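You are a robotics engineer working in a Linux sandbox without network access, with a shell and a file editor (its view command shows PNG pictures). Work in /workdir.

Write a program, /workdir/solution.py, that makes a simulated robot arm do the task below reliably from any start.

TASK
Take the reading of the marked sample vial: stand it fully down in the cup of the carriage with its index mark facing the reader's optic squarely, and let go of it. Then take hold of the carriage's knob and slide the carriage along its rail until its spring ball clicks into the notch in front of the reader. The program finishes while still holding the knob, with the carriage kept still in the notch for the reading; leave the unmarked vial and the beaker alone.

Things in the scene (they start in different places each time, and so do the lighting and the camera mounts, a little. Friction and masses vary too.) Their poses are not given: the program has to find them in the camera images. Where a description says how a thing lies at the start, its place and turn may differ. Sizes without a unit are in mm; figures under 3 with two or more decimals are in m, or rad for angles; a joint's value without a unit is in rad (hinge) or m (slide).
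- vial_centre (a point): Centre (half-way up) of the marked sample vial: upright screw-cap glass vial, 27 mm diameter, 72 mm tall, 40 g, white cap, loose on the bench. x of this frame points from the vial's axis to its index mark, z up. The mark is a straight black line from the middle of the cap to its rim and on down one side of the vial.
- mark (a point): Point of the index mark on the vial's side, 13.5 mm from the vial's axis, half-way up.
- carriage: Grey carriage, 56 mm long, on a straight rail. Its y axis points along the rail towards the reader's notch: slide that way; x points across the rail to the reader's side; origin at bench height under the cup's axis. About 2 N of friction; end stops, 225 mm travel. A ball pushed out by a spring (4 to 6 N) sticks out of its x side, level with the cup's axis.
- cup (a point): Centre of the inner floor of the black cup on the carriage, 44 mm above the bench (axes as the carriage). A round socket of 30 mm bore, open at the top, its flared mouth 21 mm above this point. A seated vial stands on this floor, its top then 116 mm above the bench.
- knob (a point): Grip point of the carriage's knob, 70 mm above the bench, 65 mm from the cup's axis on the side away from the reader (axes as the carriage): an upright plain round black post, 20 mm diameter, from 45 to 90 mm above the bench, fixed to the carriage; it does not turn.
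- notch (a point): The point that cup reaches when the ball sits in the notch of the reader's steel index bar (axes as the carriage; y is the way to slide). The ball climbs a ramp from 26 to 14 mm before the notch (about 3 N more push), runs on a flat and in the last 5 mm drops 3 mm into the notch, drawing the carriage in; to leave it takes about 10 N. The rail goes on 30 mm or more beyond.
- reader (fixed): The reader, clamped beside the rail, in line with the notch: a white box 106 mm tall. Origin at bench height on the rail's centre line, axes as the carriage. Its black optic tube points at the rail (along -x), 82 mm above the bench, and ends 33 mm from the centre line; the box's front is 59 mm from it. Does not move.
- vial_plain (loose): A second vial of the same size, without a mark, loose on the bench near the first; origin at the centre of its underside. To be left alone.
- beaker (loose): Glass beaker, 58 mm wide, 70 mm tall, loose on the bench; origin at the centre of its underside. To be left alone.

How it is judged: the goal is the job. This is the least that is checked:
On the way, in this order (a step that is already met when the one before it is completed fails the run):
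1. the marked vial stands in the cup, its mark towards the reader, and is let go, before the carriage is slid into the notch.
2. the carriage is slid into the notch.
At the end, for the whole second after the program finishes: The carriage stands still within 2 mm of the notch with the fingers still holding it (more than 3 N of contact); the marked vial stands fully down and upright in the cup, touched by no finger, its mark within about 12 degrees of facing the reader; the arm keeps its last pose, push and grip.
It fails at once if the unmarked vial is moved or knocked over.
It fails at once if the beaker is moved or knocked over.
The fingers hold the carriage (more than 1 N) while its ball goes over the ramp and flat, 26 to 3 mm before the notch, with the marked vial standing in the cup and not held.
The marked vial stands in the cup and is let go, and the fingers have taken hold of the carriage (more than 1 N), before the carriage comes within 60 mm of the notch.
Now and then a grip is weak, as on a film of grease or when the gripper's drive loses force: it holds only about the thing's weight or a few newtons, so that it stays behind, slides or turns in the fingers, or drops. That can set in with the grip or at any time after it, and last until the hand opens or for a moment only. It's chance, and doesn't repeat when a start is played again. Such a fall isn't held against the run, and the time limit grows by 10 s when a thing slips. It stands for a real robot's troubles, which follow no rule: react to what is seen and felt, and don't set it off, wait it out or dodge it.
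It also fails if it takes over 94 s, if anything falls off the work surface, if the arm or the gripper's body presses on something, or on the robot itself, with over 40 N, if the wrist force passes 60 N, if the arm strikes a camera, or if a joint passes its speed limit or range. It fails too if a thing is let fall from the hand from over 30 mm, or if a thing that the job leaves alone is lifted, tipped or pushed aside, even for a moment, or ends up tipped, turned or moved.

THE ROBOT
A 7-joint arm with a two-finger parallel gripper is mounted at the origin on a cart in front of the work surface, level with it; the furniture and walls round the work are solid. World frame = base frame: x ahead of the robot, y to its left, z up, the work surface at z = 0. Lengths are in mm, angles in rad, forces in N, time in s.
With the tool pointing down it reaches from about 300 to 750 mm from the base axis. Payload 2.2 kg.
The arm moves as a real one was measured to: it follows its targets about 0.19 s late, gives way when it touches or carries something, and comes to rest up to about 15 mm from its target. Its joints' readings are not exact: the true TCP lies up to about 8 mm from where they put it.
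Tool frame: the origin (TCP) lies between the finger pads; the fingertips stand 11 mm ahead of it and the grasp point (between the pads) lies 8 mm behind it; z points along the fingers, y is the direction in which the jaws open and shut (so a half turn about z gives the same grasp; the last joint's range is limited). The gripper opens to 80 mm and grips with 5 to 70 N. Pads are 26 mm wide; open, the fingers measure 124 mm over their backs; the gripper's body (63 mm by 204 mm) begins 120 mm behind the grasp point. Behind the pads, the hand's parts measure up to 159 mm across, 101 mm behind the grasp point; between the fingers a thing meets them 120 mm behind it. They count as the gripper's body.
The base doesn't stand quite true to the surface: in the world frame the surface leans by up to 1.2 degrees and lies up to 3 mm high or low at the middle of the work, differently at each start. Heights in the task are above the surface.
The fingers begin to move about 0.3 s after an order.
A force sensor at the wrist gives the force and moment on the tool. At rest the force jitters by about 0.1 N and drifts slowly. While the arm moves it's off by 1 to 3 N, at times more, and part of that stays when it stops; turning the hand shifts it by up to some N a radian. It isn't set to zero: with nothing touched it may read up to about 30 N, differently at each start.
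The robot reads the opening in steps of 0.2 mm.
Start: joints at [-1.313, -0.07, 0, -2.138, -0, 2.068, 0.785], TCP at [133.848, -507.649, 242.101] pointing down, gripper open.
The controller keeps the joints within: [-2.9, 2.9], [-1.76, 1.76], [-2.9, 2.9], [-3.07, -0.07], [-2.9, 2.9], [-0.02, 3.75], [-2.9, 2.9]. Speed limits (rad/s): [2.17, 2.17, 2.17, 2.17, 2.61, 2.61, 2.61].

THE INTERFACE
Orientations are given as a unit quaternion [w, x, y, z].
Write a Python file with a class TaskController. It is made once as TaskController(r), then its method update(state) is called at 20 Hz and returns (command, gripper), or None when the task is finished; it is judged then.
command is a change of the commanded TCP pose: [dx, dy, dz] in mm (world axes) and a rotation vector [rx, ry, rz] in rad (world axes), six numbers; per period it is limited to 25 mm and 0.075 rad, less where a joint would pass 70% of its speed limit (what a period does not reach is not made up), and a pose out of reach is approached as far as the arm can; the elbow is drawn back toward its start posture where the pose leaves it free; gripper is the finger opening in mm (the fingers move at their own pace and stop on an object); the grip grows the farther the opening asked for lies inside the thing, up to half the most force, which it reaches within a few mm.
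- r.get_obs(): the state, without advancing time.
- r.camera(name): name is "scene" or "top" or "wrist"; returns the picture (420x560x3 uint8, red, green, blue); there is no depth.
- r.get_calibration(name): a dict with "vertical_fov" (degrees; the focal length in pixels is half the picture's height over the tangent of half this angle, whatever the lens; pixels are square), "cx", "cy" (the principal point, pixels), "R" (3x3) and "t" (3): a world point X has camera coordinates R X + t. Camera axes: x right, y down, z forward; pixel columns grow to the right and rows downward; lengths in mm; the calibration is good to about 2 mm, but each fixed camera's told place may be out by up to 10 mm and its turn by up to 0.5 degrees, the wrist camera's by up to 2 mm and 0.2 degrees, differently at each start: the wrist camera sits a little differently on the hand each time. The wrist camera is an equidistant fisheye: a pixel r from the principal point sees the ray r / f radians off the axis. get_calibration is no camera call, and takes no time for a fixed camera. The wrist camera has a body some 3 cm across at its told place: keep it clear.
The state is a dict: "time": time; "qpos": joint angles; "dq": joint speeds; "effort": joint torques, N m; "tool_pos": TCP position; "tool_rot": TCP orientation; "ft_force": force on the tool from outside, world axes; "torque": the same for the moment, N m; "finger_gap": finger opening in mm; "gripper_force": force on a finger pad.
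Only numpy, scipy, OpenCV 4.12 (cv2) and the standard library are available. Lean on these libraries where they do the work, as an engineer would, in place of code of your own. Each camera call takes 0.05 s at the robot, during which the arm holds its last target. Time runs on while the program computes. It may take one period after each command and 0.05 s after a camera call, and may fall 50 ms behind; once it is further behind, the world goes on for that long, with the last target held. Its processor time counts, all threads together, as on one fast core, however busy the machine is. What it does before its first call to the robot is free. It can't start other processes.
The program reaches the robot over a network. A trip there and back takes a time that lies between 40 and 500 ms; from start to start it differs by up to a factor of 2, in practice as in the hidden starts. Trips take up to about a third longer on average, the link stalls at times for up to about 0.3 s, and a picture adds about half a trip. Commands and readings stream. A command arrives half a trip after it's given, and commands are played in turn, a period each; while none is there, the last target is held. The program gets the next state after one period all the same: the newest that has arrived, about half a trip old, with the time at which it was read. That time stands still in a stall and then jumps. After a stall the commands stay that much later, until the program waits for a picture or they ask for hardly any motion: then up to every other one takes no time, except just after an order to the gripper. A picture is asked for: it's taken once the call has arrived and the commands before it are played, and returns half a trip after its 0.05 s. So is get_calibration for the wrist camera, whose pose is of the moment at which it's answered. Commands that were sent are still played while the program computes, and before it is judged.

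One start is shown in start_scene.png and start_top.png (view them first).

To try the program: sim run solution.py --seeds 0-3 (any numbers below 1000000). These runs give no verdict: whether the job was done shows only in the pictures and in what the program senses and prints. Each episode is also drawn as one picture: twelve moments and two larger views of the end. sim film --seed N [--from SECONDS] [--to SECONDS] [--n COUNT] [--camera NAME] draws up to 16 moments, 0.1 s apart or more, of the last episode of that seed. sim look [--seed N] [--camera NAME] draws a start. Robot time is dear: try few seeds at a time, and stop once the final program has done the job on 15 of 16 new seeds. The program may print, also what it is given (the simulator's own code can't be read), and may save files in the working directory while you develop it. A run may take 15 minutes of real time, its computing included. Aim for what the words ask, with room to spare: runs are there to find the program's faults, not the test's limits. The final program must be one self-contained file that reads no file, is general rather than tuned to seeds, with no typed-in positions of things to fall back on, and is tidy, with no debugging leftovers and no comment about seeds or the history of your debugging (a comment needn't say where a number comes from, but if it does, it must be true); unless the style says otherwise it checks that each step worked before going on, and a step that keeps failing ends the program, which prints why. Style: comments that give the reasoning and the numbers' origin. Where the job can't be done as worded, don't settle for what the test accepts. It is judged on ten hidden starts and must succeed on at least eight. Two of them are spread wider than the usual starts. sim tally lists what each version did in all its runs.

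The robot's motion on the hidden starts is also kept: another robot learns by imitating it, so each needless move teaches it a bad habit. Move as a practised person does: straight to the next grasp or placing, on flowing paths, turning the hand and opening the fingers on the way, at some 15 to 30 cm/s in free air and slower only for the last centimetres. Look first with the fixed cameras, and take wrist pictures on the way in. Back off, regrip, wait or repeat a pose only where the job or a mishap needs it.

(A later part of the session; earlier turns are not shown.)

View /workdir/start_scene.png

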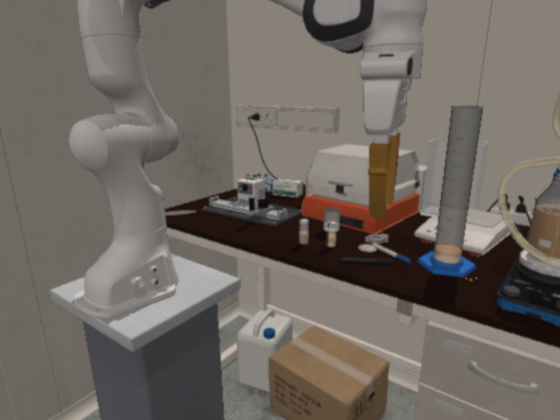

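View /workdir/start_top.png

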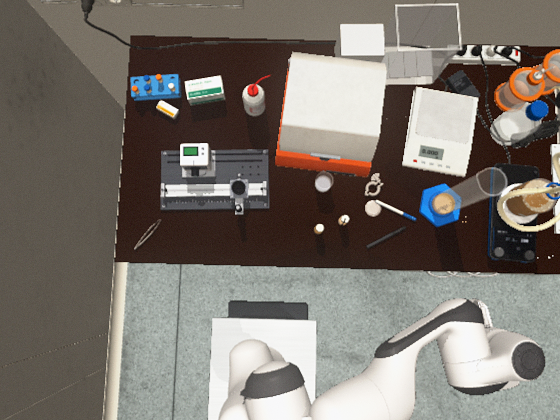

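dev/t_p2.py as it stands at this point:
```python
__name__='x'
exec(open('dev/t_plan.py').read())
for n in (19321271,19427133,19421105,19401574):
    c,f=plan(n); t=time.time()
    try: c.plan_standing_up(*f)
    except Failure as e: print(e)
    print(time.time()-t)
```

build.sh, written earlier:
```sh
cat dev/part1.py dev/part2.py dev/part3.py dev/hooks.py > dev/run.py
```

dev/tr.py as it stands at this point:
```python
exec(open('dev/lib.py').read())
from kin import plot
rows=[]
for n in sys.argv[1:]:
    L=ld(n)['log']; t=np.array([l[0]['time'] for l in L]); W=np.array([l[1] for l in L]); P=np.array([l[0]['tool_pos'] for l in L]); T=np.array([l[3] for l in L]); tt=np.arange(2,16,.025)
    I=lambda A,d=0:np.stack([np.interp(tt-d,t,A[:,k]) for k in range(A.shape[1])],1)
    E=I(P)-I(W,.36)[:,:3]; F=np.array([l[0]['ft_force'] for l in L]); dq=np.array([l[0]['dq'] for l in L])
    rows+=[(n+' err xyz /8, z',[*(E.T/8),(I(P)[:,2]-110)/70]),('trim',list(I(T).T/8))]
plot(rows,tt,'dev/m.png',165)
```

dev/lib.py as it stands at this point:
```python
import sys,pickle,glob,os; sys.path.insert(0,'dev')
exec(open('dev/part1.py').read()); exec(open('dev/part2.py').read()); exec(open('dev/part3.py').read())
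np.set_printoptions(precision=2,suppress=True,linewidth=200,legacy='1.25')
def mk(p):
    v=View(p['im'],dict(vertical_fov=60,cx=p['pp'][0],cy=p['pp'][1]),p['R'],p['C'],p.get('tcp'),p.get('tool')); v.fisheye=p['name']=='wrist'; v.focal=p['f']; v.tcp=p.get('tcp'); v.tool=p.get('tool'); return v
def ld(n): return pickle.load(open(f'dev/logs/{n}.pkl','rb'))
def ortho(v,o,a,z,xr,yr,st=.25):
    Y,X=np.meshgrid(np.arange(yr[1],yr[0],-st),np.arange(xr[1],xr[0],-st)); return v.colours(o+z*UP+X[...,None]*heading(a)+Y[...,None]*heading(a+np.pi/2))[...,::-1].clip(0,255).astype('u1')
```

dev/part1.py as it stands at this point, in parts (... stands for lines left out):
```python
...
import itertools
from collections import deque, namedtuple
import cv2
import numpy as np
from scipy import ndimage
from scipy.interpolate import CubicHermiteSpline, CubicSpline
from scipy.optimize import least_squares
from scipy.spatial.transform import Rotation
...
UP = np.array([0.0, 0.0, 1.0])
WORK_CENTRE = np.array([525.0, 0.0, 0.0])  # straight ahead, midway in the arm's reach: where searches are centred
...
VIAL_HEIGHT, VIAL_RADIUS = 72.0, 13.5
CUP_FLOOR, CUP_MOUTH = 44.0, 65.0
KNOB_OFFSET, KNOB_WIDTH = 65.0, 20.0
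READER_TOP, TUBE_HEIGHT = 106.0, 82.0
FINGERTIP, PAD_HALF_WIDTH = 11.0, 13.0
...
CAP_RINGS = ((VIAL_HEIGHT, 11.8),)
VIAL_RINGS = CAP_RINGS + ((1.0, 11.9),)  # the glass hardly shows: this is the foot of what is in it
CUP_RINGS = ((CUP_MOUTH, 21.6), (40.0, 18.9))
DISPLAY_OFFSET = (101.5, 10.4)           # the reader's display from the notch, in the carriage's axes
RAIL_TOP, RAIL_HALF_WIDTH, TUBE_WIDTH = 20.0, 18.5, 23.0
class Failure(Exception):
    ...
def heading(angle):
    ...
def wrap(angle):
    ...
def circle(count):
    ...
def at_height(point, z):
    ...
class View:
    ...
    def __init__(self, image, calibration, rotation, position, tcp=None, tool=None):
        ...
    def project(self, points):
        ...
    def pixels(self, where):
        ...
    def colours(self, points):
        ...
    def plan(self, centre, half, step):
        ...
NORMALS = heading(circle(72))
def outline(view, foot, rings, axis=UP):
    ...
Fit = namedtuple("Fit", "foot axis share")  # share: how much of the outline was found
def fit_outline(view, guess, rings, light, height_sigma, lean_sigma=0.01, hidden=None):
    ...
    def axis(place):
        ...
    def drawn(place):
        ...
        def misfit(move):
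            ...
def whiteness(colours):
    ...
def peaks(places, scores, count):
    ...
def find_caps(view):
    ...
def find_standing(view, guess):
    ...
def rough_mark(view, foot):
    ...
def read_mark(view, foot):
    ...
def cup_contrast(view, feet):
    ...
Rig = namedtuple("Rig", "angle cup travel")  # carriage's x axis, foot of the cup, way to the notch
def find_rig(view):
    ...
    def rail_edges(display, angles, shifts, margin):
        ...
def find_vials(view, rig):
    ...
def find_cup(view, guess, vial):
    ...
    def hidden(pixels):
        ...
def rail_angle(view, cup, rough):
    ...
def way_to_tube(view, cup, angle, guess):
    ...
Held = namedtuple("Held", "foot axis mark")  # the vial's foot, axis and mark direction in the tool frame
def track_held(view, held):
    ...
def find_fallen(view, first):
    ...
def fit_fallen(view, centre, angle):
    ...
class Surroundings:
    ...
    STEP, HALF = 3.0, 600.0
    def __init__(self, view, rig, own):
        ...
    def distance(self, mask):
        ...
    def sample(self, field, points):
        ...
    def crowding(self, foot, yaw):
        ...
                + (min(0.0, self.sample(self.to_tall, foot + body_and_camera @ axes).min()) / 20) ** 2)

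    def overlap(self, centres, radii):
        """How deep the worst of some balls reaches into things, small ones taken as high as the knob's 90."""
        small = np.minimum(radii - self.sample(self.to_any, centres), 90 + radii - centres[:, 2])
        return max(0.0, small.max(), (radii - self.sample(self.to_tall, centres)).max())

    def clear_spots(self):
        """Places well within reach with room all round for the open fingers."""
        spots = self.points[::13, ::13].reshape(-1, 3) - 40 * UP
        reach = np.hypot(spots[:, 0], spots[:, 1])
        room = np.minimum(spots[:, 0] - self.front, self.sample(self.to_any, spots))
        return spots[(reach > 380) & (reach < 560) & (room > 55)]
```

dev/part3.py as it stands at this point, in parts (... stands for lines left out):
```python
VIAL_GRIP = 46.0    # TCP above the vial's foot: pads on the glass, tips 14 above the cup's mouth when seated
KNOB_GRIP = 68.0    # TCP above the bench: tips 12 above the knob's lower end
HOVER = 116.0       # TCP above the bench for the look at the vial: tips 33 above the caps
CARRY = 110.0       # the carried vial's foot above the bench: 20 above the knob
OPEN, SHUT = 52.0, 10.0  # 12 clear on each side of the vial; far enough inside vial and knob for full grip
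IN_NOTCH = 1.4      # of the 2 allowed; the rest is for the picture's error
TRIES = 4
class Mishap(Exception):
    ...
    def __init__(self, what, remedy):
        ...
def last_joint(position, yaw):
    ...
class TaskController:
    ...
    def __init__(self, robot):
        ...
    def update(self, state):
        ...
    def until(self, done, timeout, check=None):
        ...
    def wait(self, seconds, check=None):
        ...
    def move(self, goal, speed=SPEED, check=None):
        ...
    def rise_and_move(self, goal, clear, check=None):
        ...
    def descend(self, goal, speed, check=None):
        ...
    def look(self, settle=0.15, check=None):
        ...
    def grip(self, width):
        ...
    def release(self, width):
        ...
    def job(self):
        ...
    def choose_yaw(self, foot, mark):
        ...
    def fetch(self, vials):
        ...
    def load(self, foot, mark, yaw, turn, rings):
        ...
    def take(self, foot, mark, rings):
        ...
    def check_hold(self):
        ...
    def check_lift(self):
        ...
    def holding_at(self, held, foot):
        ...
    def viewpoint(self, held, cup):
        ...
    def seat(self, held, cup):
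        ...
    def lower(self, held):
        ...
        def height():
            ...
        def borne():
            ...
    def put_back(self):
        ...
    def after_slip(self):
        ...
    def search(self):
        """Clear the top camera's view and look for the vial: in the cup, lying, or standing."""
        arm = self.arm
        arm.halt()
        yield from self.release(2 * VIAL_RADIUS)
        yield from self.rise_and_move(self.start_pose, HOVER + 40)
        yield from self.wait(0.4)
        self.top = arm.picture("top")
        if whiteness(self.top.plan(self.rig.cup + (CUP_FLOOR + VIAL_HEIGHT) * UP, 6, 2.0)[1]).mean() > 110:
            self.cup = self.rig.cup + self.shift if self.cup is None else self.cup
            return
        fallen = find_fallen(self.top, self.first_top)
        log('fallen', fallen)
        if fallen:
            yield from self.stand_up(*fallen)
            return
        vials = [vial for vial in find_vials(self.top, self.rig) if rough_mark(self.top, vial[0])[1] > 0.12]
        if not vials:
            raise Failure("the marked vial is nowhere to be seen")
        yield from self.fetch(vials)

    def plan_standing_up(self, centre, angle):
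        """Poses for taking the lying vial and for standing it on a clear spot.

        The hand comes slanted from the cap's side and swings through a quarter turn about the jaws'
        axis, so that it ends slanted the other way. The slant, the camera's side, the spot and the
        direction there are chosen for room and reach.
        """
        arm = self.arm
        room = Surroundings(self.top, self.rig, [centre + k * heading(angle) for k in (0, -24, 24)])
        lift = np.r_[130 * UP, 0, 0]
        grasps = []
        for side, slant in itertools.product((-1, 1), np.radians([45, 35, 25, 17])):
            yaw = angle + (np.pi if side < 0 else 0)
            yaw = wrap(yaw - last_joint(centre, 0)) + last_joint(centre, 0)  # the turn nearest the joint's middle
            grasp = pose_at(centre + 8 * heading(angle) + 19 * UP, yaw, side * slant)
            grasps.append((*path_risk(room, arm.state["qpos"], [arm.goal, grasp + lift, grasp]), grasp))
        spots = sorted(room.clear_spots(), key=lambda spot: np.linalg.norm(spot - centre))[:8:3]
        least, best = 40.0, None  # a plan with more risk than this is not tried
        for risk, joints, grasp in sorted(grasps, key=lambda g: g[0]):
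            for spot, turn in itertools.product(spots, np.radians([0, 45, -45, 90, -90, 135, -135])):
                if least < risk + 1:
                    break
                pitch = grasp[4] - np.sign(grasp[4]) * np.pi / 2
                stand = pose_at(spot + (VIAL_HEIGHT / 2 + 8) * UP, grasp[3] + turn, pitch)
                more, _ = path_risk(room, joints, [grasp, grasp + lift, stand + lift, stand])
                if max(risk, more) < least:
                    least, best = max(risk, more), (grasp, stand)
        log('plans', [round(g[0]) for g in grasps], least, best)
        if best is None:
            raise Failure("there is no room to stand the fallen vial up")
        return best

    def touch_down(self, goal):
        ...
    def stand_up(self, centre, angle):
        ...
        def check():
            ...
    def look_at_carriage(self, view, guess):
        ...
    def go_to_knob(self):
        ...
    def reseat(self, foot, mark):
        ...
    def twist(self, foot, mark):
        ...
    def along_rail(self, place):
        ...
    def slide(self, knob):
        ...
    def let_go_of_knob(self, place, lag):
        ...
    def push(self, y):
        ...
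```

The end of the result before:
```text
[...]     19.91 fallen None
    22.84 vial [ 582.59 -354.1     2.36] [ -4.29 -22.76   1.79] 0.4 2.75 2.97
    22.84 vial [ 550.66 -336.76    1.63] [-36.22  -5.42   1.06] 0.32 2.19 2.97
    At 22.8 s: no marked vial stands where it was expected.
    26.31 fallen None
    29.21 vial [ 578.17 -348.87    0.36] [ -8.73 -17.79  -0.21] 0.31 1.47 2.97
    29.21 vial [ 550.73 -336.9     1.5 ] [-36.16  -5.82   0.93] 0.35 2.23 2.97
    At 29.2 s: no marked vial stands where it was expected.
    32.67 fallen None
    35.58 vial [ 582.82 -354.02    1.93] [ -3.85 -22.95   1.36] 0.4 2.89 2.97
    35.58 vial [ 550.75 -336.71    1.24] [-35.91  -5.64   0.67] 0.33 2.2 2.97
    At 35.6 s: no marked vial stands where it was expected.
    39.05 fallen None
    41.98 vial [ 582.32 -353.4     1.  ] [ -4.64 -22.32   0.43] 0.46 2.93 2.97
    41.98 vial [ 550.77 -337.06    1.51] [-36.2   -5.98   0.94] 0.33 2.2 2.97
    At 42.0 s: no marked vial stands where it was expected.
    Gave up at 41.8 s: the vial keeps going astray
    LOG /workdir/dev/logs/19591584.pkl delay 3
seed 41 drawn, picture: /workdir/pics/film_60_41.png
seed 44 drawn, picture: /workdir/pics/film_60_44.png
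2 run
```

```bash
cd /workdir; python3 - <<'E'
exec(open('dev/lib.py').read())
a=ld(19591584); t=[p['im'] for p in a['pics'] if p['name']=='top']
cv2.imwrite('dev/m.png',cv2.resize(np.hstack([t[0],t[1],t[-1]])[20:300,:,::-1],None,fx=1.15,fy=1.15))
E
sim tally | tail -4
```

View /workdir/dev/m.png

```text
version 21, dev/run.py: 4 runs, on seeds 21,28,31,37; peak wrist force 6 N, highest fall 0 mm, largest shift of a thing to be left alone 0 mm
version 22, dev/run_drop.py: 4 runs, on seeds 40-43; peak wrist force 37 N, highest fall 91 mm, largest shift of a thing to be left alone 31 mm
version 23, dev/run_drop.py: 2 runs, on seeds 41,44; peak wrist force 6 N, highest fall 676 mm, largest shift of a thing to be left alone 0 mm
The program as it stands hasn't run.
```

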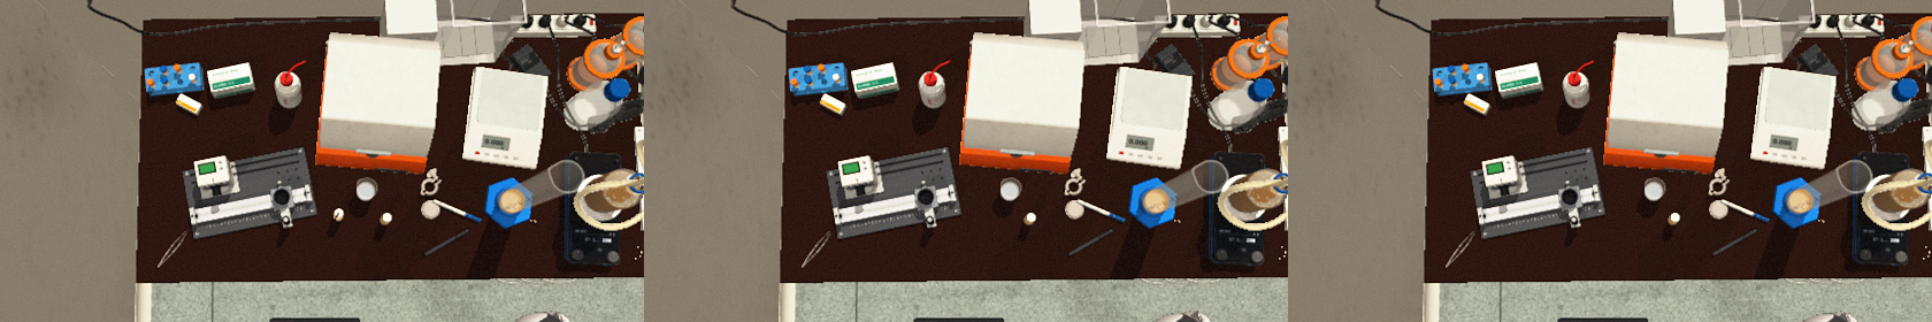

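```bash
cd /workdir; python3 - <<'E'
exec(open('dev/lib.py').read())
rows=[]
for n in (19421105,19321271,19427133,19401574):
    t=[p['im'] for p in ld(n)['pics'] if p['name']=='top']
    rows.append(np.vstack([cv2.resize(i[150:275,215:420],None,fx=2,fy=2) for i in (t[0],t[1])]))
cv2.imwrite('dev/m.png',np.hstack(rows)[...,::-1])
E
```

View /workdir/dev/m.png

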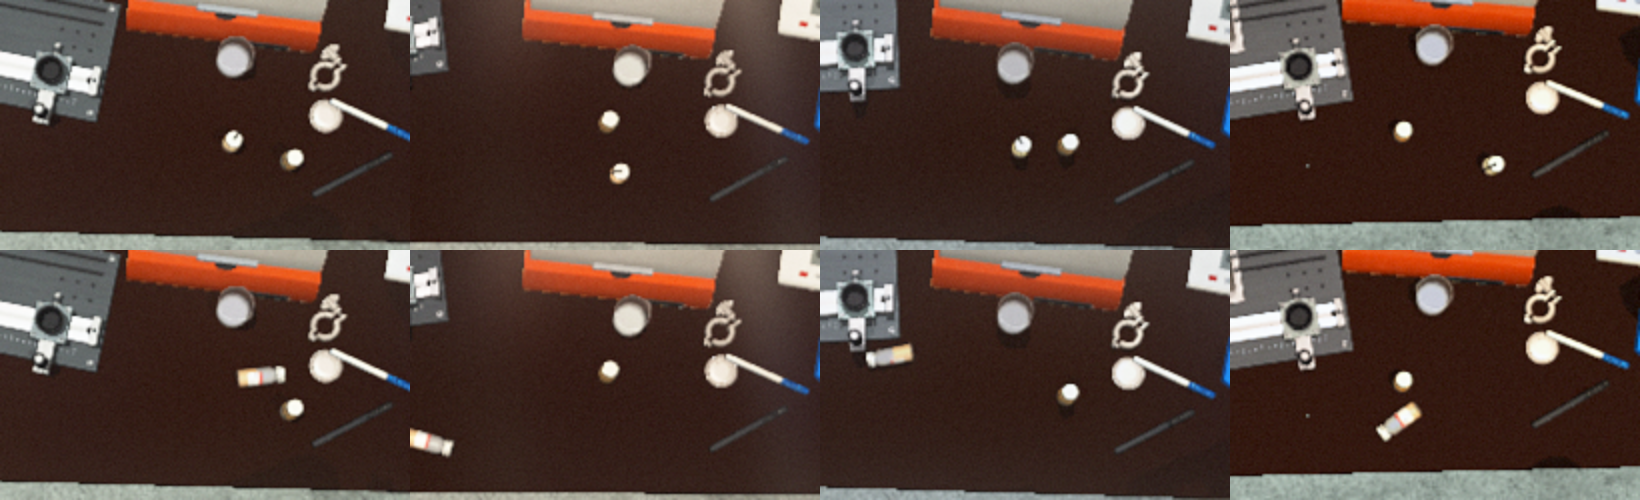

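```bash
cd /workdir; python3 - <<'E'
exec(open('dev/lib.py').read())
rows=[]
for n in (19421105,19401574):
    P=ld(n)['pics']; rows.append(np.hstack([p['im'] for p in (P[4],P[5],P[6])]))
cv2.imwrite('dev/m.png',np.vstack(rows)[...,::-1])
E
sim film --seed 43 --from 16 --to 33 --n 16 --camera top
```

View /workdir/dev/m.png

```text
picture: /workdir/pics/part_4_43.png
```

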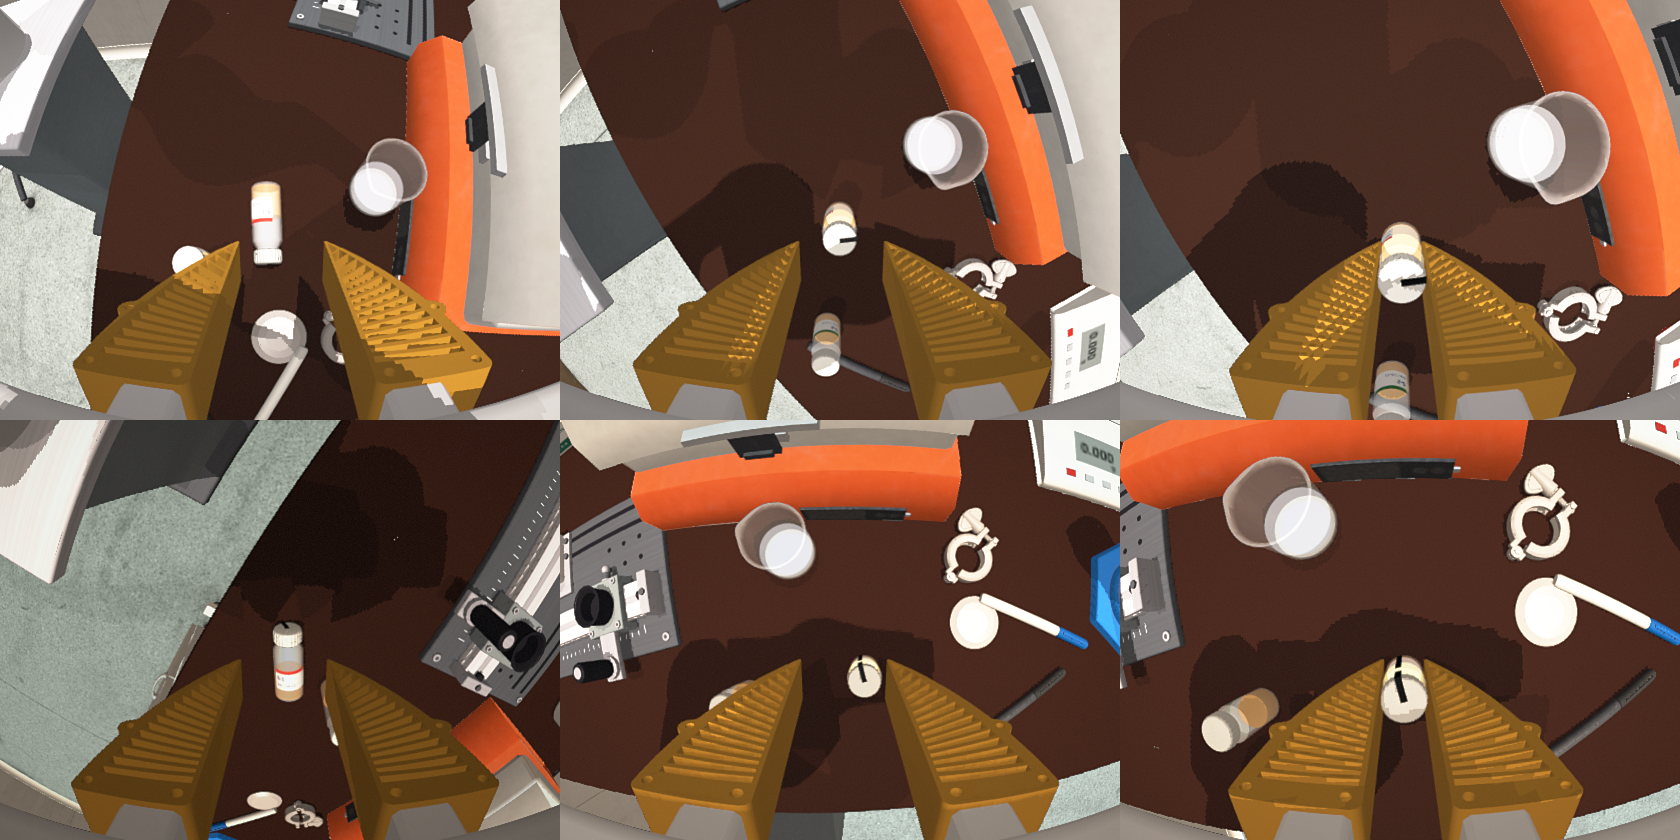

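View /workdir/pics/part_4_43.png

```bash
cd /workdir; python3 - <<'E'
exec(open('dev/lib.py').read())
log=lambda *a:None
for n,sh in ((19421105,[10.5,7.2,3.8]),(19401574,[-2.6,-8.3,2]),(19427133,[-6,1,2])):
    P=ld(n)['pics']; t=mk(P[0]); V=find_vials(t,find_rig(t)); pl=V[1][0]+sh; print(n,V)
    for p in P[1:]:
        if p['name']=='wrist':
            v=mk(p); f=find_standing(v,pl)
            if f: r=fit_outline(v,f[0],VIAL_RINGS,True,3.); print('  ',round(p['st']['time'],1),r.foot-pl,round(r.share,2))
E
```

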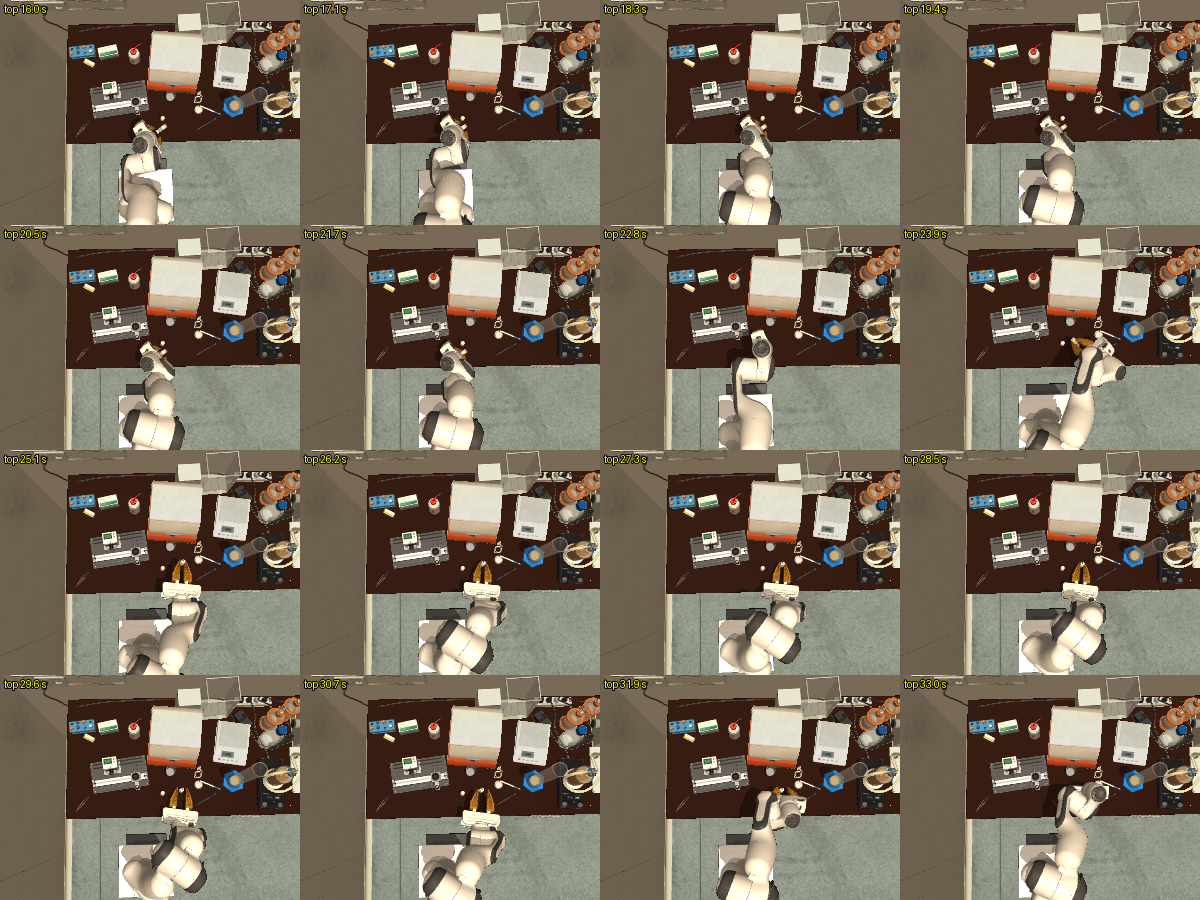

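```text
19421105 [(array([ 439.39, -193.32,   -0.  ]), 5.8468529941810035), (array([ 414.19, -282.12,    0.  ]), 1.3962634015954636)]
   2.9 [ 4.2  -0.17  2.32] 0.86
   4.6 [5.61 0.91 0.97] 0.82
   14.9 [-2.23 -5.6   0.83] 0.43
   29.9 [-17.94 -30.8    1.86] 0.89
   31.7 [-17.26 -28.64   1.38] 0.35
19401574 [(array([ 392.99, -240.61,    0.  ]), 2.0943951023931953), (array([ 447.24, -103.54,   -0.  ]), 4.974188368183839)]
   2.7 [-2.31 -2.59  8.91] 0.79
   5.0 [-1.65 -0.25  5.38] 0.82
   16.0 [3.87 3.61 1.05] 0.32
   32.6 [ 1.46  0.74 -0.79] 0.29
   34.4 [ 1.35 -0.94  4.51] 0.85
   36.9 [ 5.95 -2.07  2.55] 0.72
   41.0 [ 6.25 -1.39  2.54] 0.44
   45.3 [10.92 -3.31  1.09] 0.38
19427133 [(array([ 456.89, -168.52,    0.  ]), 0.7853981633974483), (array([ 462.61, -239.58,   -0.  ]), 4.886921905584122)]
   4.9 [ 40.93 -28.72   0.63] 0.25
   47.4 [38.18 30.43  0.51] 0.35
   52.5 [ 9.32 -8.6   0.67] 0.39
   57.5 [ 9.95 -2.89  4.47] 0.88
```

```bash
cd /workdir; python3 - <<'E'
def edit(fn, pairs):
    s=open(fn).read()
    for a,b in pairs:
        assert s.count(a)==1,(fn,a,s.count(a))
        s=s.replace(a,b)
    open(fn,'w').write(s)
s=open('dev/part1.py').read()
old=s[s.index("    def clear_spots"):]
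edit('dev/part1.py',[(old,'''    def clear_spots(self, near):
        """Up to three places well within reach, 70 apart, chosen for room first and then for being `near`."""
        spots = self.points[::7, ::7].reshape(-1, 3) - 40 * UP
        reach, room = np.hypot(spots[:, 0], spots[:, 1]), self.sample(self.to_any, spots)
        fit = (reach > 380) & (reach < 560) & (spots[:, 0] > self.front + 55) & (room > 55)
        chosen = []
        for spot in spots[fit][np.argsort((np.linalg.norm(spots - near, axis=1) - 8 * np.minimum(room, 110))[fit])]:
            if all(np.linalg.norm(spot - other) > 70 for other in chosen):
                chosen.append(spot)
        return chosen[:3]
''')])
edit('dev/part3.py',[
("        spots = sorted(room.clear_spots(), key=lambda spot: np.linalg.norm(spot - centre))[:8:3]\n","        spots = room.clear_spots(centre)\n"),
("""                if max(risk, more) < least:
                    least, best = max(risk, more), (grasp, stand)""","""                if risk + more < least:
                    least, best = risk + more, (grasp, stand)"""),
("more, _ = path_risk(room, joints, [grasp, grasp + lift, stand + lift, stand])","more, _ = path_risk(room, joints, [grasp + lift, stand + lift, stand])"),
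("""        vials = [vial for vial in find_vials(self.top, self.rig) if rough_mark(self.top, vial[0])[1] > 0.12]
        if not vials:
""","""        vials = find_vials(self.top, self.rig)
        if self.taken_from is not None:  # what else has stood there from the start is not the marked vial
            others = [foot for foot, _ in find_caps(self.first_top)
                      if np.linalg.norm(foot + self.shift - self.taken_from[0]) > 25]
            vials = [vial for vial in vials if all(np.linalg.norm(vial[0] - other) > 10 for other in others)]
        if not vials:
"""),
("grasps.append((*path_risk(room, arm.state[\"qpos\"], [arm.goal, grasp + lift, grasp]), grasp))","grasps.append((*path_risk(room, arm.state[\"qpos\"], [arm.goal, grasp + lift, grasp, grasp + lift]), grasp))"),
("""        for risk, joints, grasp in sorted(grasps, key=lambda g: g[0]):
            for spot, turn in itertools.product(spots, np.radians([0, 45, -45, 90, -90, 135, -135])):
                if least < risk + 1:
                    break
""","""        for risk, joints, grasp in sorted(grasps, key=lambda g: g[0]):
            for turn, spot in itertools.product(np.radians([0, 45, -45, 90, -90, 135, -135]), spots):
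                if least < risk + 3:
                    break
"""),
])
E
sed -i 's/for n in (.*/for n in (19321271,19427133,19421105,19401574,19593690,17901696,17905878,17915438,17915925):/' dev/t_p2.py; python3 dev/t_p2.py; sed -n '/def path_risk/,$p' dev/part2.py
```

```text
plans [83, 64, 44, 26, 9, 9, 9, 9] 37.74675874486452 (array([374.24, 120.83,  19.  ,   1.3 ,  -0.3 ]), array([366.  , 135.  ,  44.  ,   2.09,   1.27]))
2.7037124633789062
plans [185, 143, 87, 28, 20, 20, 20, 20] 20.0 (array([517.11,  45.19,  19.  ,   1.78,   0.79]), array([429.  ,   9.  ,  44.  ,   1.78,  -0.79]))
0.38555002212524414
plans [61, 19, 17, 14, 61, 19, 17, 14] 20.299912321049057 (array([ 466.92, -248.46,   19.  ,    1.69,   -0.44]), array([ 366.  , -117.  ,   44.  ,    1.69,    1.13]))
2.3804893493652344
plans [89, 51, 453, 13, 24, 20, 14, 12] 12.1624198397224 (array([382.42, -91.03,  19.  ,   2.19,   0.3 ]), array([ 387.  , -201.  ,   44.  ,    0.62,   -1.27]))
0.633995532989502
plans [107, 73, 27, 0, 78, 38, 0, 0] 0.0 (array([482.67,  50.42,  19.  ,   0.28,   0.44]), array([429.  ,  93.  ,  44.  ,   1.86,  -1.13]))
1.2662034034729004
plans [17, 12, 9, 7, 9, 9, 7, 6] 8.937545344094772 (array([ 377.11, -174.88,   19.  ,    0.44,   -0.44]), array([ 366.  , -180.  ,   44.  ,    1.23,    1.13]))
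2.7281360626220703
plans [105, 74, 39, 14, 28, 21, 15, 11] 14.563761629387534 (array([412.67,  49.15,  19.  ,   2.79,   0.44]), array([387.  ,  51.  ,  44.  ,   2.  ,  -1.13]))
1.4952285289764404
plans [81, 50, 17, 11, 143, 227, 285, 328] 21.16110675971795 (array([435.76,   8.8 ,  19.  ,   0.49,  -0.44]), array([450.  , -33.  ,  44.  ,  -1.87,   1.13]))
1.3477373123168945
plans [256, 193, 101, 24, 14, 15, 20, 21] 18.8477116537063 (array([332.22, -60.11,  19.  ,   1.86,   0.79]), array([450.  , -33.  ,  44.  ,   1.08,  -0.79]))
1.2473406791687012
def path_risk(room, joints, poses):
    """(risk, joints at the end) of going through `poses`: mm of overlap with things, or the like for joint limits."""
    risk = 0.0
    for start, end in zip(poses, poses[1:]):
        count = 1 + int(max(np.linalg.norm((end - start)[:3]) / 120, np.linalg.norm((end - start)[3:]) / 0.45))
        for pose in np.linspace(start, end, count + 1)[1:]:
            joints = joints_for(pose, joints)
            wrist = links(joints)[1][4]
            centres = np.vstack([pose[:3] + turn_of(pose).apply(HAND[:, :3]), wrist])
            radii = np.r_[HAND[:, 3], 70.0]
            margin = np.minimum(joints - JOINT_LOW, JOINT_HIGH - joints).min()
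            risk = max(risk, room.overlap(centres, radii), max(300 * (0.15 - margin), 50 * (0.4 - margin)),
                       (radii + 10 - centres[:, 2])[HAND_BODY].max(),               # the bench
                       (radii + 120 - np.hypot(centres[:, 0], centres[:, 1])).max())  # the robot's own base
    return risk, joints
```

```bash
cd /workdir; sed -i 's/\[arm.goal, grasp + lift, grasp, grasp + lift\]/[arm.goal, grasp + lift, grasp]/' dev/part3.py; sh dev/build.sh; python3 -m pyflakes solution.py; (cat dev/run.py; echo FRAC=0; cat dev/drop.py) > dev/run_drop.py; sim run dev/run_drop.py --seeds 40,43,45 2>&1 | grep -v -e cupfit -e track -e way -e rig; sim tally | tail -2
```

```text
seed 40: ran (13.91 s, 0.23 s of it while the program computed)
  peaks (forces smoothed over 0.04 s; joint_speed as a share of its limit): {'wrist_N': 1.8, 'joint_speed': 0.3}
  printed:
    drop at 0.058477804253379874
    2.86 vial [ 449.83 -186.07    3.85] [10.44  7.25  3.85] 0.92 -0.61 -0.44
    4.41 grip 24.33 35.07 [-0.63  0.19 -1.53]
    The grip on the vial is weak; taking it afresh.
    5.83 grip 23.37 35.0 [-0.23 -2.4  -1.37]
    5.98 held [ 1.19  0.13 -1.88] 0.92 -0.6 [-1.36 -1.1  46.5 ]
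    At 7.7 s: the vial slipped out of the fingers.
    12.44 fallen (array([ 514.98, -206.48,    0.  ]), -0.8763755514820346)
    12.44 plans [93, 79, 75, 61, 93, 79, 75, 61] 40.0 None
    Gave up at 12.3 s: there is no room to stand the fallen vial up
    LOG /workdir/dev/logs/19761782.pkl delay 3
seed 43: ran (45.31 s, 0.7 s of it while the program computed)
  peaks (forces smoothed over 0.04 s; joint_speed as a share of its limit): {'wrist_N': 8.28, 'joint_speed': 0.67}
  printed:
    drop at 0.10596869094288196
    2.65 vial [ 390.31 -248.9     2.05] [-2.69 -8.29  2.05] 0.94 2.06 2.09
    4.75 grip 24.33 35.0 [ 0.28 -0.38 -0.92]
    4.92 held [1.42 1.21 2.55] 0.94 2.07 [ 1.44 -0.04 42.56]
    At 6.8 s: the vial slipped out of the fingers.
    11.34 fallen (array([382.64, -90.71,   0.  ]), 2.173013656114861)
    11.34 plans [109, 53, 82, 13, 25, 21, 14, 12] 17.47 (array([378.11, -84.12,  19.  ,   2.17,   0.44]), array([ 387.  , -201.  ,   44.  ,    0.6 ,   -1.13]))
    15.73 lying [ 8.13 -2.37  0.  ] 0.92
    18.93 touch [ 1.62  0.28 -4.52]
    20.28 grip 24.17 35.24 [ 0.98 -2.03  0.25]
    26.88 touch [ 4.92 -2.08 -5.36]
    31.05 vial [ 392.21 -216.36    3.14] [ 7.9  -7.06  1.08] 0.97 0.79 0.72
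    32.75 grip 24.33 34.97 [ 0.88 -0.08 -3.7 ]
    32.92 held [1.49 0.87 1.76] 0.96 0.79 [ 0.69  0.13 40.72]
    35.44 cup [549.65  42.36   4.56] [ 5.94 -3.56  2.5 ] 1.5
    37.74 floor -0.47 [-2.02  0.1   6.52] [0.28 0.44 1.53]
    39.76 carriage [-0.7   1.66 -0.22] 1.8 [ 1.    0.29 44.95] 0.6 0.45
    41.36 grip 17.33 35.0 [-0.03  1.09 -2.14]
    43.92 carriage [0.14 2.28 0.03] 2.2 [ 0.79  0.57 45.05] 0.69 -1.07
    In the notch (+0.2 mm), mark -1.1 degrees from the reader.
    LOG /workdir/dev/logs/19820887.pkl delay 3
seed 45: ran (13.36 s, 0.27 s of it while the program computed)
  peaks (forces smoothed over 0.04 s; joint_speed as a share of its limit): {'wrist_N': 1.89, 'joint_speed': 0.32}
  printed:
    drop at 0.3958161168135121
    3.01 vial [ 441.92 -162.74    3.3 ] [-15.51   3.9    3.3 ] 0.83 -0.84 -0.96
    4.61 grip 24.33 35.0 [ 0.38  0.21 -0.83]
    4.79 held [-0.82  1.88  0.75] 0.92 -0.83 [-1.81  0.31 44.67]
    At 6.9 s: the vial slipped out of the fingers.
    11.88 fallen (array([ 563.76, -165.3 ,    0.  ]), 0.0255014514952574)
    11.88 plans [184, 189, 154, 113, 184, 189, 154, 113] 40.0 None
    Gave up at 11.7 s: there is no room to stand the fallen vial up
    LOG /workdir/dev/logs/19746074.pkl delay 3
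seed 40 drawn, picture: /workdir/pics/film_63_40.png
seed 43 drawn, picture: /workdir/pics/film_63_43.png
seed 45 drawn, picture: /workdir/pics/film_63_45.png
3 run
version 24, dev/run_drop.py: 3 runs, on seeds 40,43,45; peak wrist force 8 N, highest fall 92 mm, largest shift of a thing to be left alone 0 mm
The program as it stands hasn't run.
```

```bash
cd /workdir; python3 - <<'E'
exec(open('dev/lib.py').read())
rows=[]
for n in (19761782,19746074):
    t=[p['im'] for p in ld(n)['pics'] if p['name']=='top']
    rows.append(cv2.resize(t[1][110:285,195:440],None,fx=3,fy=3))
cv2.imwrite('dev/m.png',np.hstack(rows)[...,::-1])
E
```

View /workdir/dev/m.png

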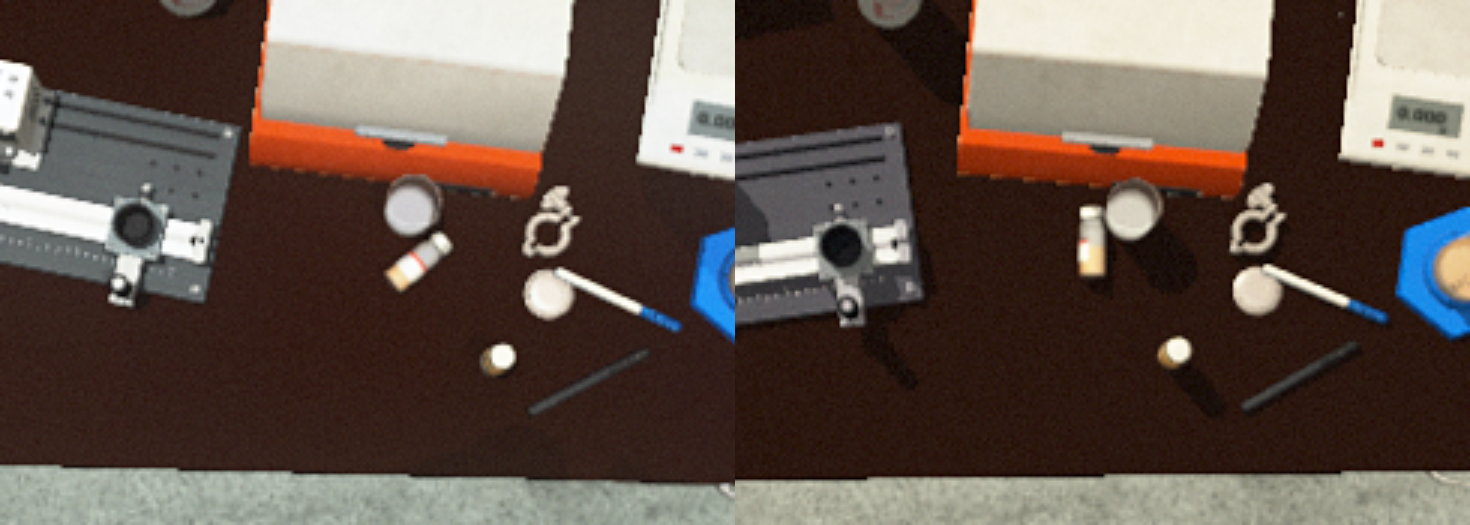

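```bash
cd /workdir; sim run solution.py --seeds 100-107 2>&1
```

```text
seed 100: ran (18.61 s, 0.07 s of it while the program computed)
  peaks (forces smoothed over 0.04 s; joint_speed as a share of its limit): {'wrist_N': 6.37, 'joint_speed': 0.64}
  printed:
    In the notch (+0.0 mm), mark -0.6 degrees from the reader.
seed 101: ran (17.47 s, 0.22 s of it while the program computed)
  peaks (forces smoothed over 0.04 s; joint_speed as a share of its limit): {'wrist_N': 6.01, 'joint_speed': 0.38}
  printed:
    In the notch (+0.1 mm), mark -2.7 degrees from the reader.
seed 102: ran (18.05 s, 0.16 s of it while the program computed)
  peaks (forces smoothed over 0.04 s; joint_speed as a share of its limit): {'wrist_N': 7.14, 'joint_speed': 0.63}
  printed:
    In the notch (-0.4 mm), mark +0.4 degrees from the reader.
seed 103: ran (19.85 s, 0.08 s of it while the program computed)
  peaks (forces smoothed over 0.04 s; joint_speed as a share of its limit): {'wrist_N': 5.78, 'joint_speed': 0.57}
  printed:
    In the notch (+0.6 mm), mark -3.0 degrees from the reader.
seed 104: ran (18.39 s, 0.12 s of it while the program computed)
  peaks (forces smoothed over 0.04 s; joint_speed as a share of its limit): {'wrist_N': 6.06, 'joint_speed': 0.61}
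  printed:
    In the notch (-0.1 mm), mark +2.7 degrees from the reader.
seed 105: ran (18.87 s, 0.13 s of it while the program computed)
  peaks (forces smoothed over 0.04 s; joint_speed as a share of its limit): {'wrist_N': 5.88, 'joint_speed': 0.24}
  printed:
    In the notch (+0.2 mm), mark -1.5 degrees from the reader.
seed 106: ran (19.96 s, 0.17 s of it while the program computed)
  peaks (forces smoothed over 0.04 s; joint_speed as a share of its limit): {'wrist_N': 5.91, 'joint_speed': 0.47}
  printed:
    In the notch (-0.8 mm), mark -0.9 degrees from the reader.
seed 107: ran (17.95 s, 0.14 s of it while the program computed)
  peaks (forces smoothed over 0.04 s; joint_speed as a share of its limit): {'wrist_N': 5.77, 'joint_speed': 0.38}
  printed:
    In the notch (+0.4 mm), mark +0.6 degrees from the reader.
seed 100 drawn, picture: /workdir/pics/film_71_100.png
seed 101 drawn, picture: /workdir/pics/film_71_101.png
seed 102 drawn, picture: /workdir/pics/film_71_102.png
seed 103 drawn, picture: /workdir/pics/film_71_103.png
seed 104 drawn, picture: /workdir/pics/film_71_104.png
seed 105 drawn, picture: /workdir/pics/film_71_105.png
seed 106 drawn, picture: /workdir/pics/film_71_106.png
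seed 107 drawn, picture: /workdir/pics/film_71_107.png
8 run
```

```bash
cd /workdir; sim run solution.py --seeds 108-115 2>&1 | grep -v drawn; sim tally | tail -2
```

View /workdir/pics/film_71_106.png

```text
seed 108: ran (17.7 s, 0.21 s of it while the program computed)
  peaks (forces smoothed over 0.04 s; joint_speed as a share of its limit): {'wrist_N': 6.12, 'joint_speed': 0.59}
  printed:
    In the notch (-0.1 mm), mark -3.9 degrees from the reader.
seed 109: ran (18.65 s, 0.23 s of it while the program computed)
  peaks (forces smoothed over 0.04 s; joint_speed as a share of its limit): {'wrist_N': 6.1, 'joint_speed': 0.25}
  printed:
    In the notch (+0.6 mm), mark -3.5 degrees from the reader.
seed 110: ran (18.61 s, 0.16 s of it while the program computed)
  peaks (forces smoothed over 0.04 s; joint_speed as a share of its limit): {'wrist_N': 6.28, 'joint_speed': 0.29}
  printed:
    In the notch (+0.1 mm), mark -4.2 degrees from the reader.
seed 111: ran (16.94 s, 0.09 s of it while the program computed)
  peaks (forces smoothed over 0.04 s; joint_speed as a share of its limit): {'wrist_N': 5.87, 'joint_speed': 0.32}
  printed:
    In the notch (+0.3 mm), mark -2.7 degrees from the reader.
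seed 112: ran (19.11 s, 0.13 s of it while the program computed)
  peaks (forces smoothed over 0.04 s; joint_speed as a share of its limit): {'wrist_N': 6.41, 'joint_speed': 0.48}
  printed:
    In the notch (+0.4 mm), mark +6.0 degrees from the reader.
seed 113: ran (18.42 s, 0.16 s of it while the program computed)
  peaks (forces smoothed over 0.04 s; joint_speed as a share of its limit): {'wrist_N': 5.94, 'joint_speed': 0.35}
  printed:
    In the notch (+0.2 mm), mark -1.0 degrees from the reader.
seed 114: ran (18.03 s, 0.16 s of it while the program computed)
  peaks (forces smoothed over 0.04 s; joint_speed as a share of its limit): {'wrist_N': 5.86, 'joint_speed': 0.47}
  printed:
    In the notch (+0.4 mm), mark +0.5 degrees from the reader.
seed 115: ran (18.02 s, 0.22 s of it while the program computed)
  peaks (forces smoothed over 0.04 s; joint_speed as a share of its limit): {'wrist_N': 5.81, 'joint_speed': 0.36}
  printed:
    In the notch (+0.2 mm), mark -2.1 degrees from the reader.
8 run
version 24, dev/run_drop.py: 3 runs, on seeds 40,43,45; peak wrist force 8 N, highest fall 92 mm, largest shift of a thing to be left alone 0 mm
version 25, solution.py as it stands: 16 runs, on seeds 100-115; peak wrist force 7 N, highest fall 0 mm, largest shift of a thing to be left alone 0 mm
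```

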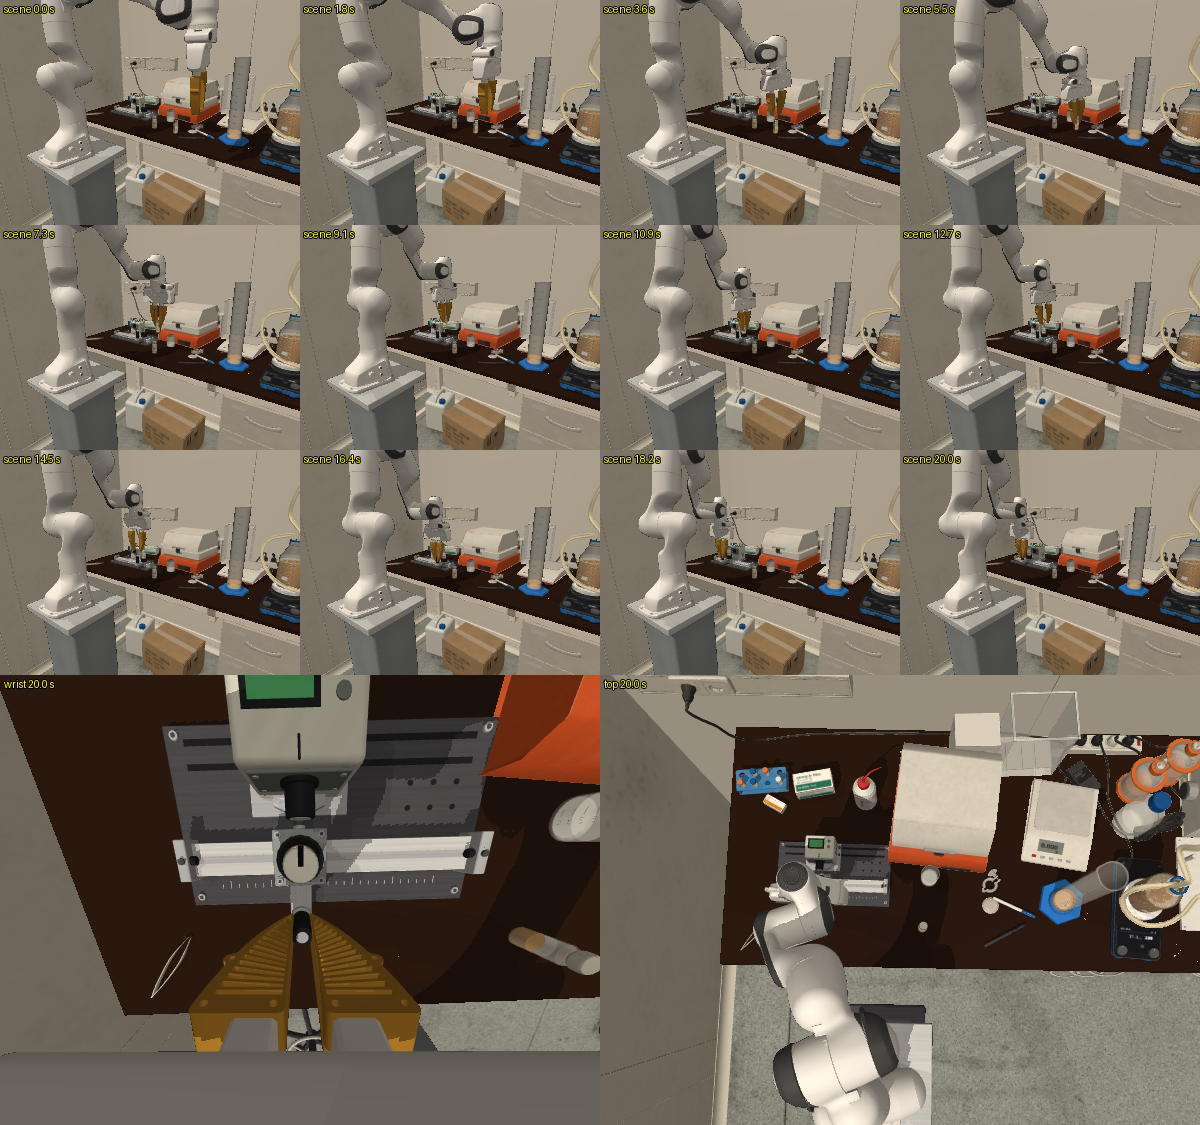

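```bash
cd /workdir; python3 - <<'E'
import cv2,glob,numpy as np
t=[]
for s in range(100,116):
    i=cv2.imread(glob.glob(f'pics/film_*_{s}.png')[0])[750:970,210:400]; i=cv2.resize(i,None,fx=1.5,fy=1.5); cv2.putText(i,str(s),(4,18),0,.6,(0,255,0),2); t.append(i)
cv2.imwrite('dev/m.png',np.vstack([np.hstack(t[k:k+4]) for k in range(0,16,4)]))
E
grep -niE "seed|debug|open\(|pickle|todo|[^.]log\(" solution.py; awk 'length>120' solution.py; grep -n "print(" solution.py
```

View /workdir/dev/m.png

```text
743:            print(f"Gave up at {state['time']:.1f} s: {failure}")
819:                print(f"At {self.arm.state['time']:.1f} s: {mishap}.")
881:            print("The grip on the vial is weak; taking it afresh.")
928:                print("The cup is hard to make out; looking from farther back.")
935:            print("The vial stopped short of the cup's floor; lifting it to look again.")
1102:            print("The cup is hard to make out; going by where it was expected.")
1165:                print("The grip on the knob is weak; taking it afresh.")
1170:                print(f"In the notch ({self.way:+.1f} mm), mark {np.degrees(mark):+.1f} degrees from the reader.")
```

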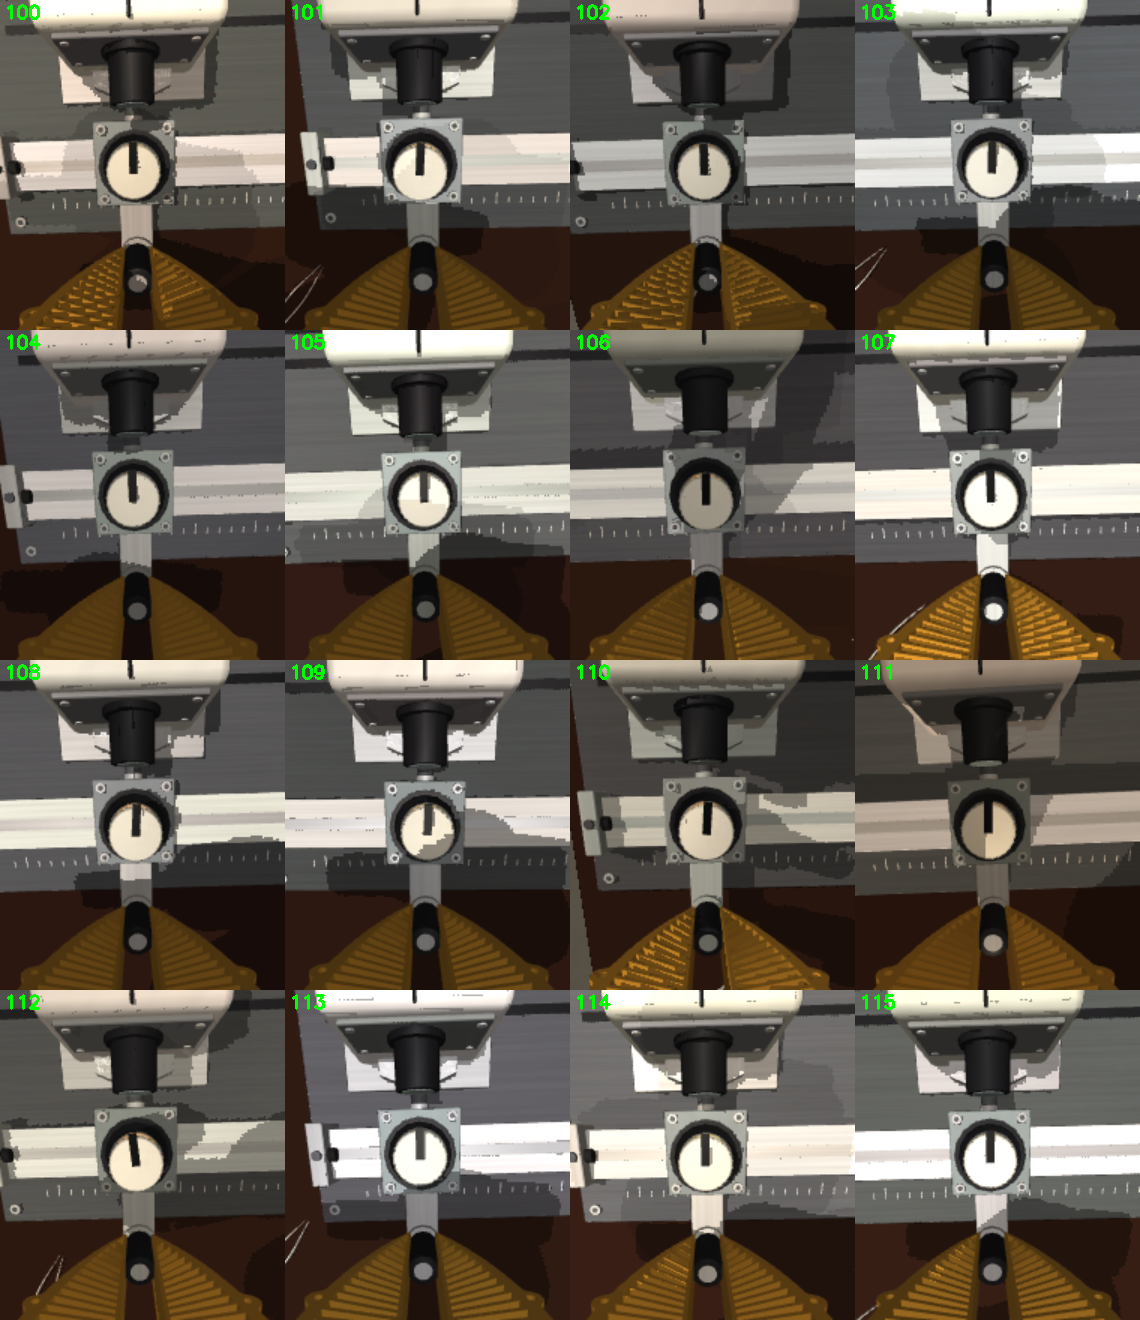

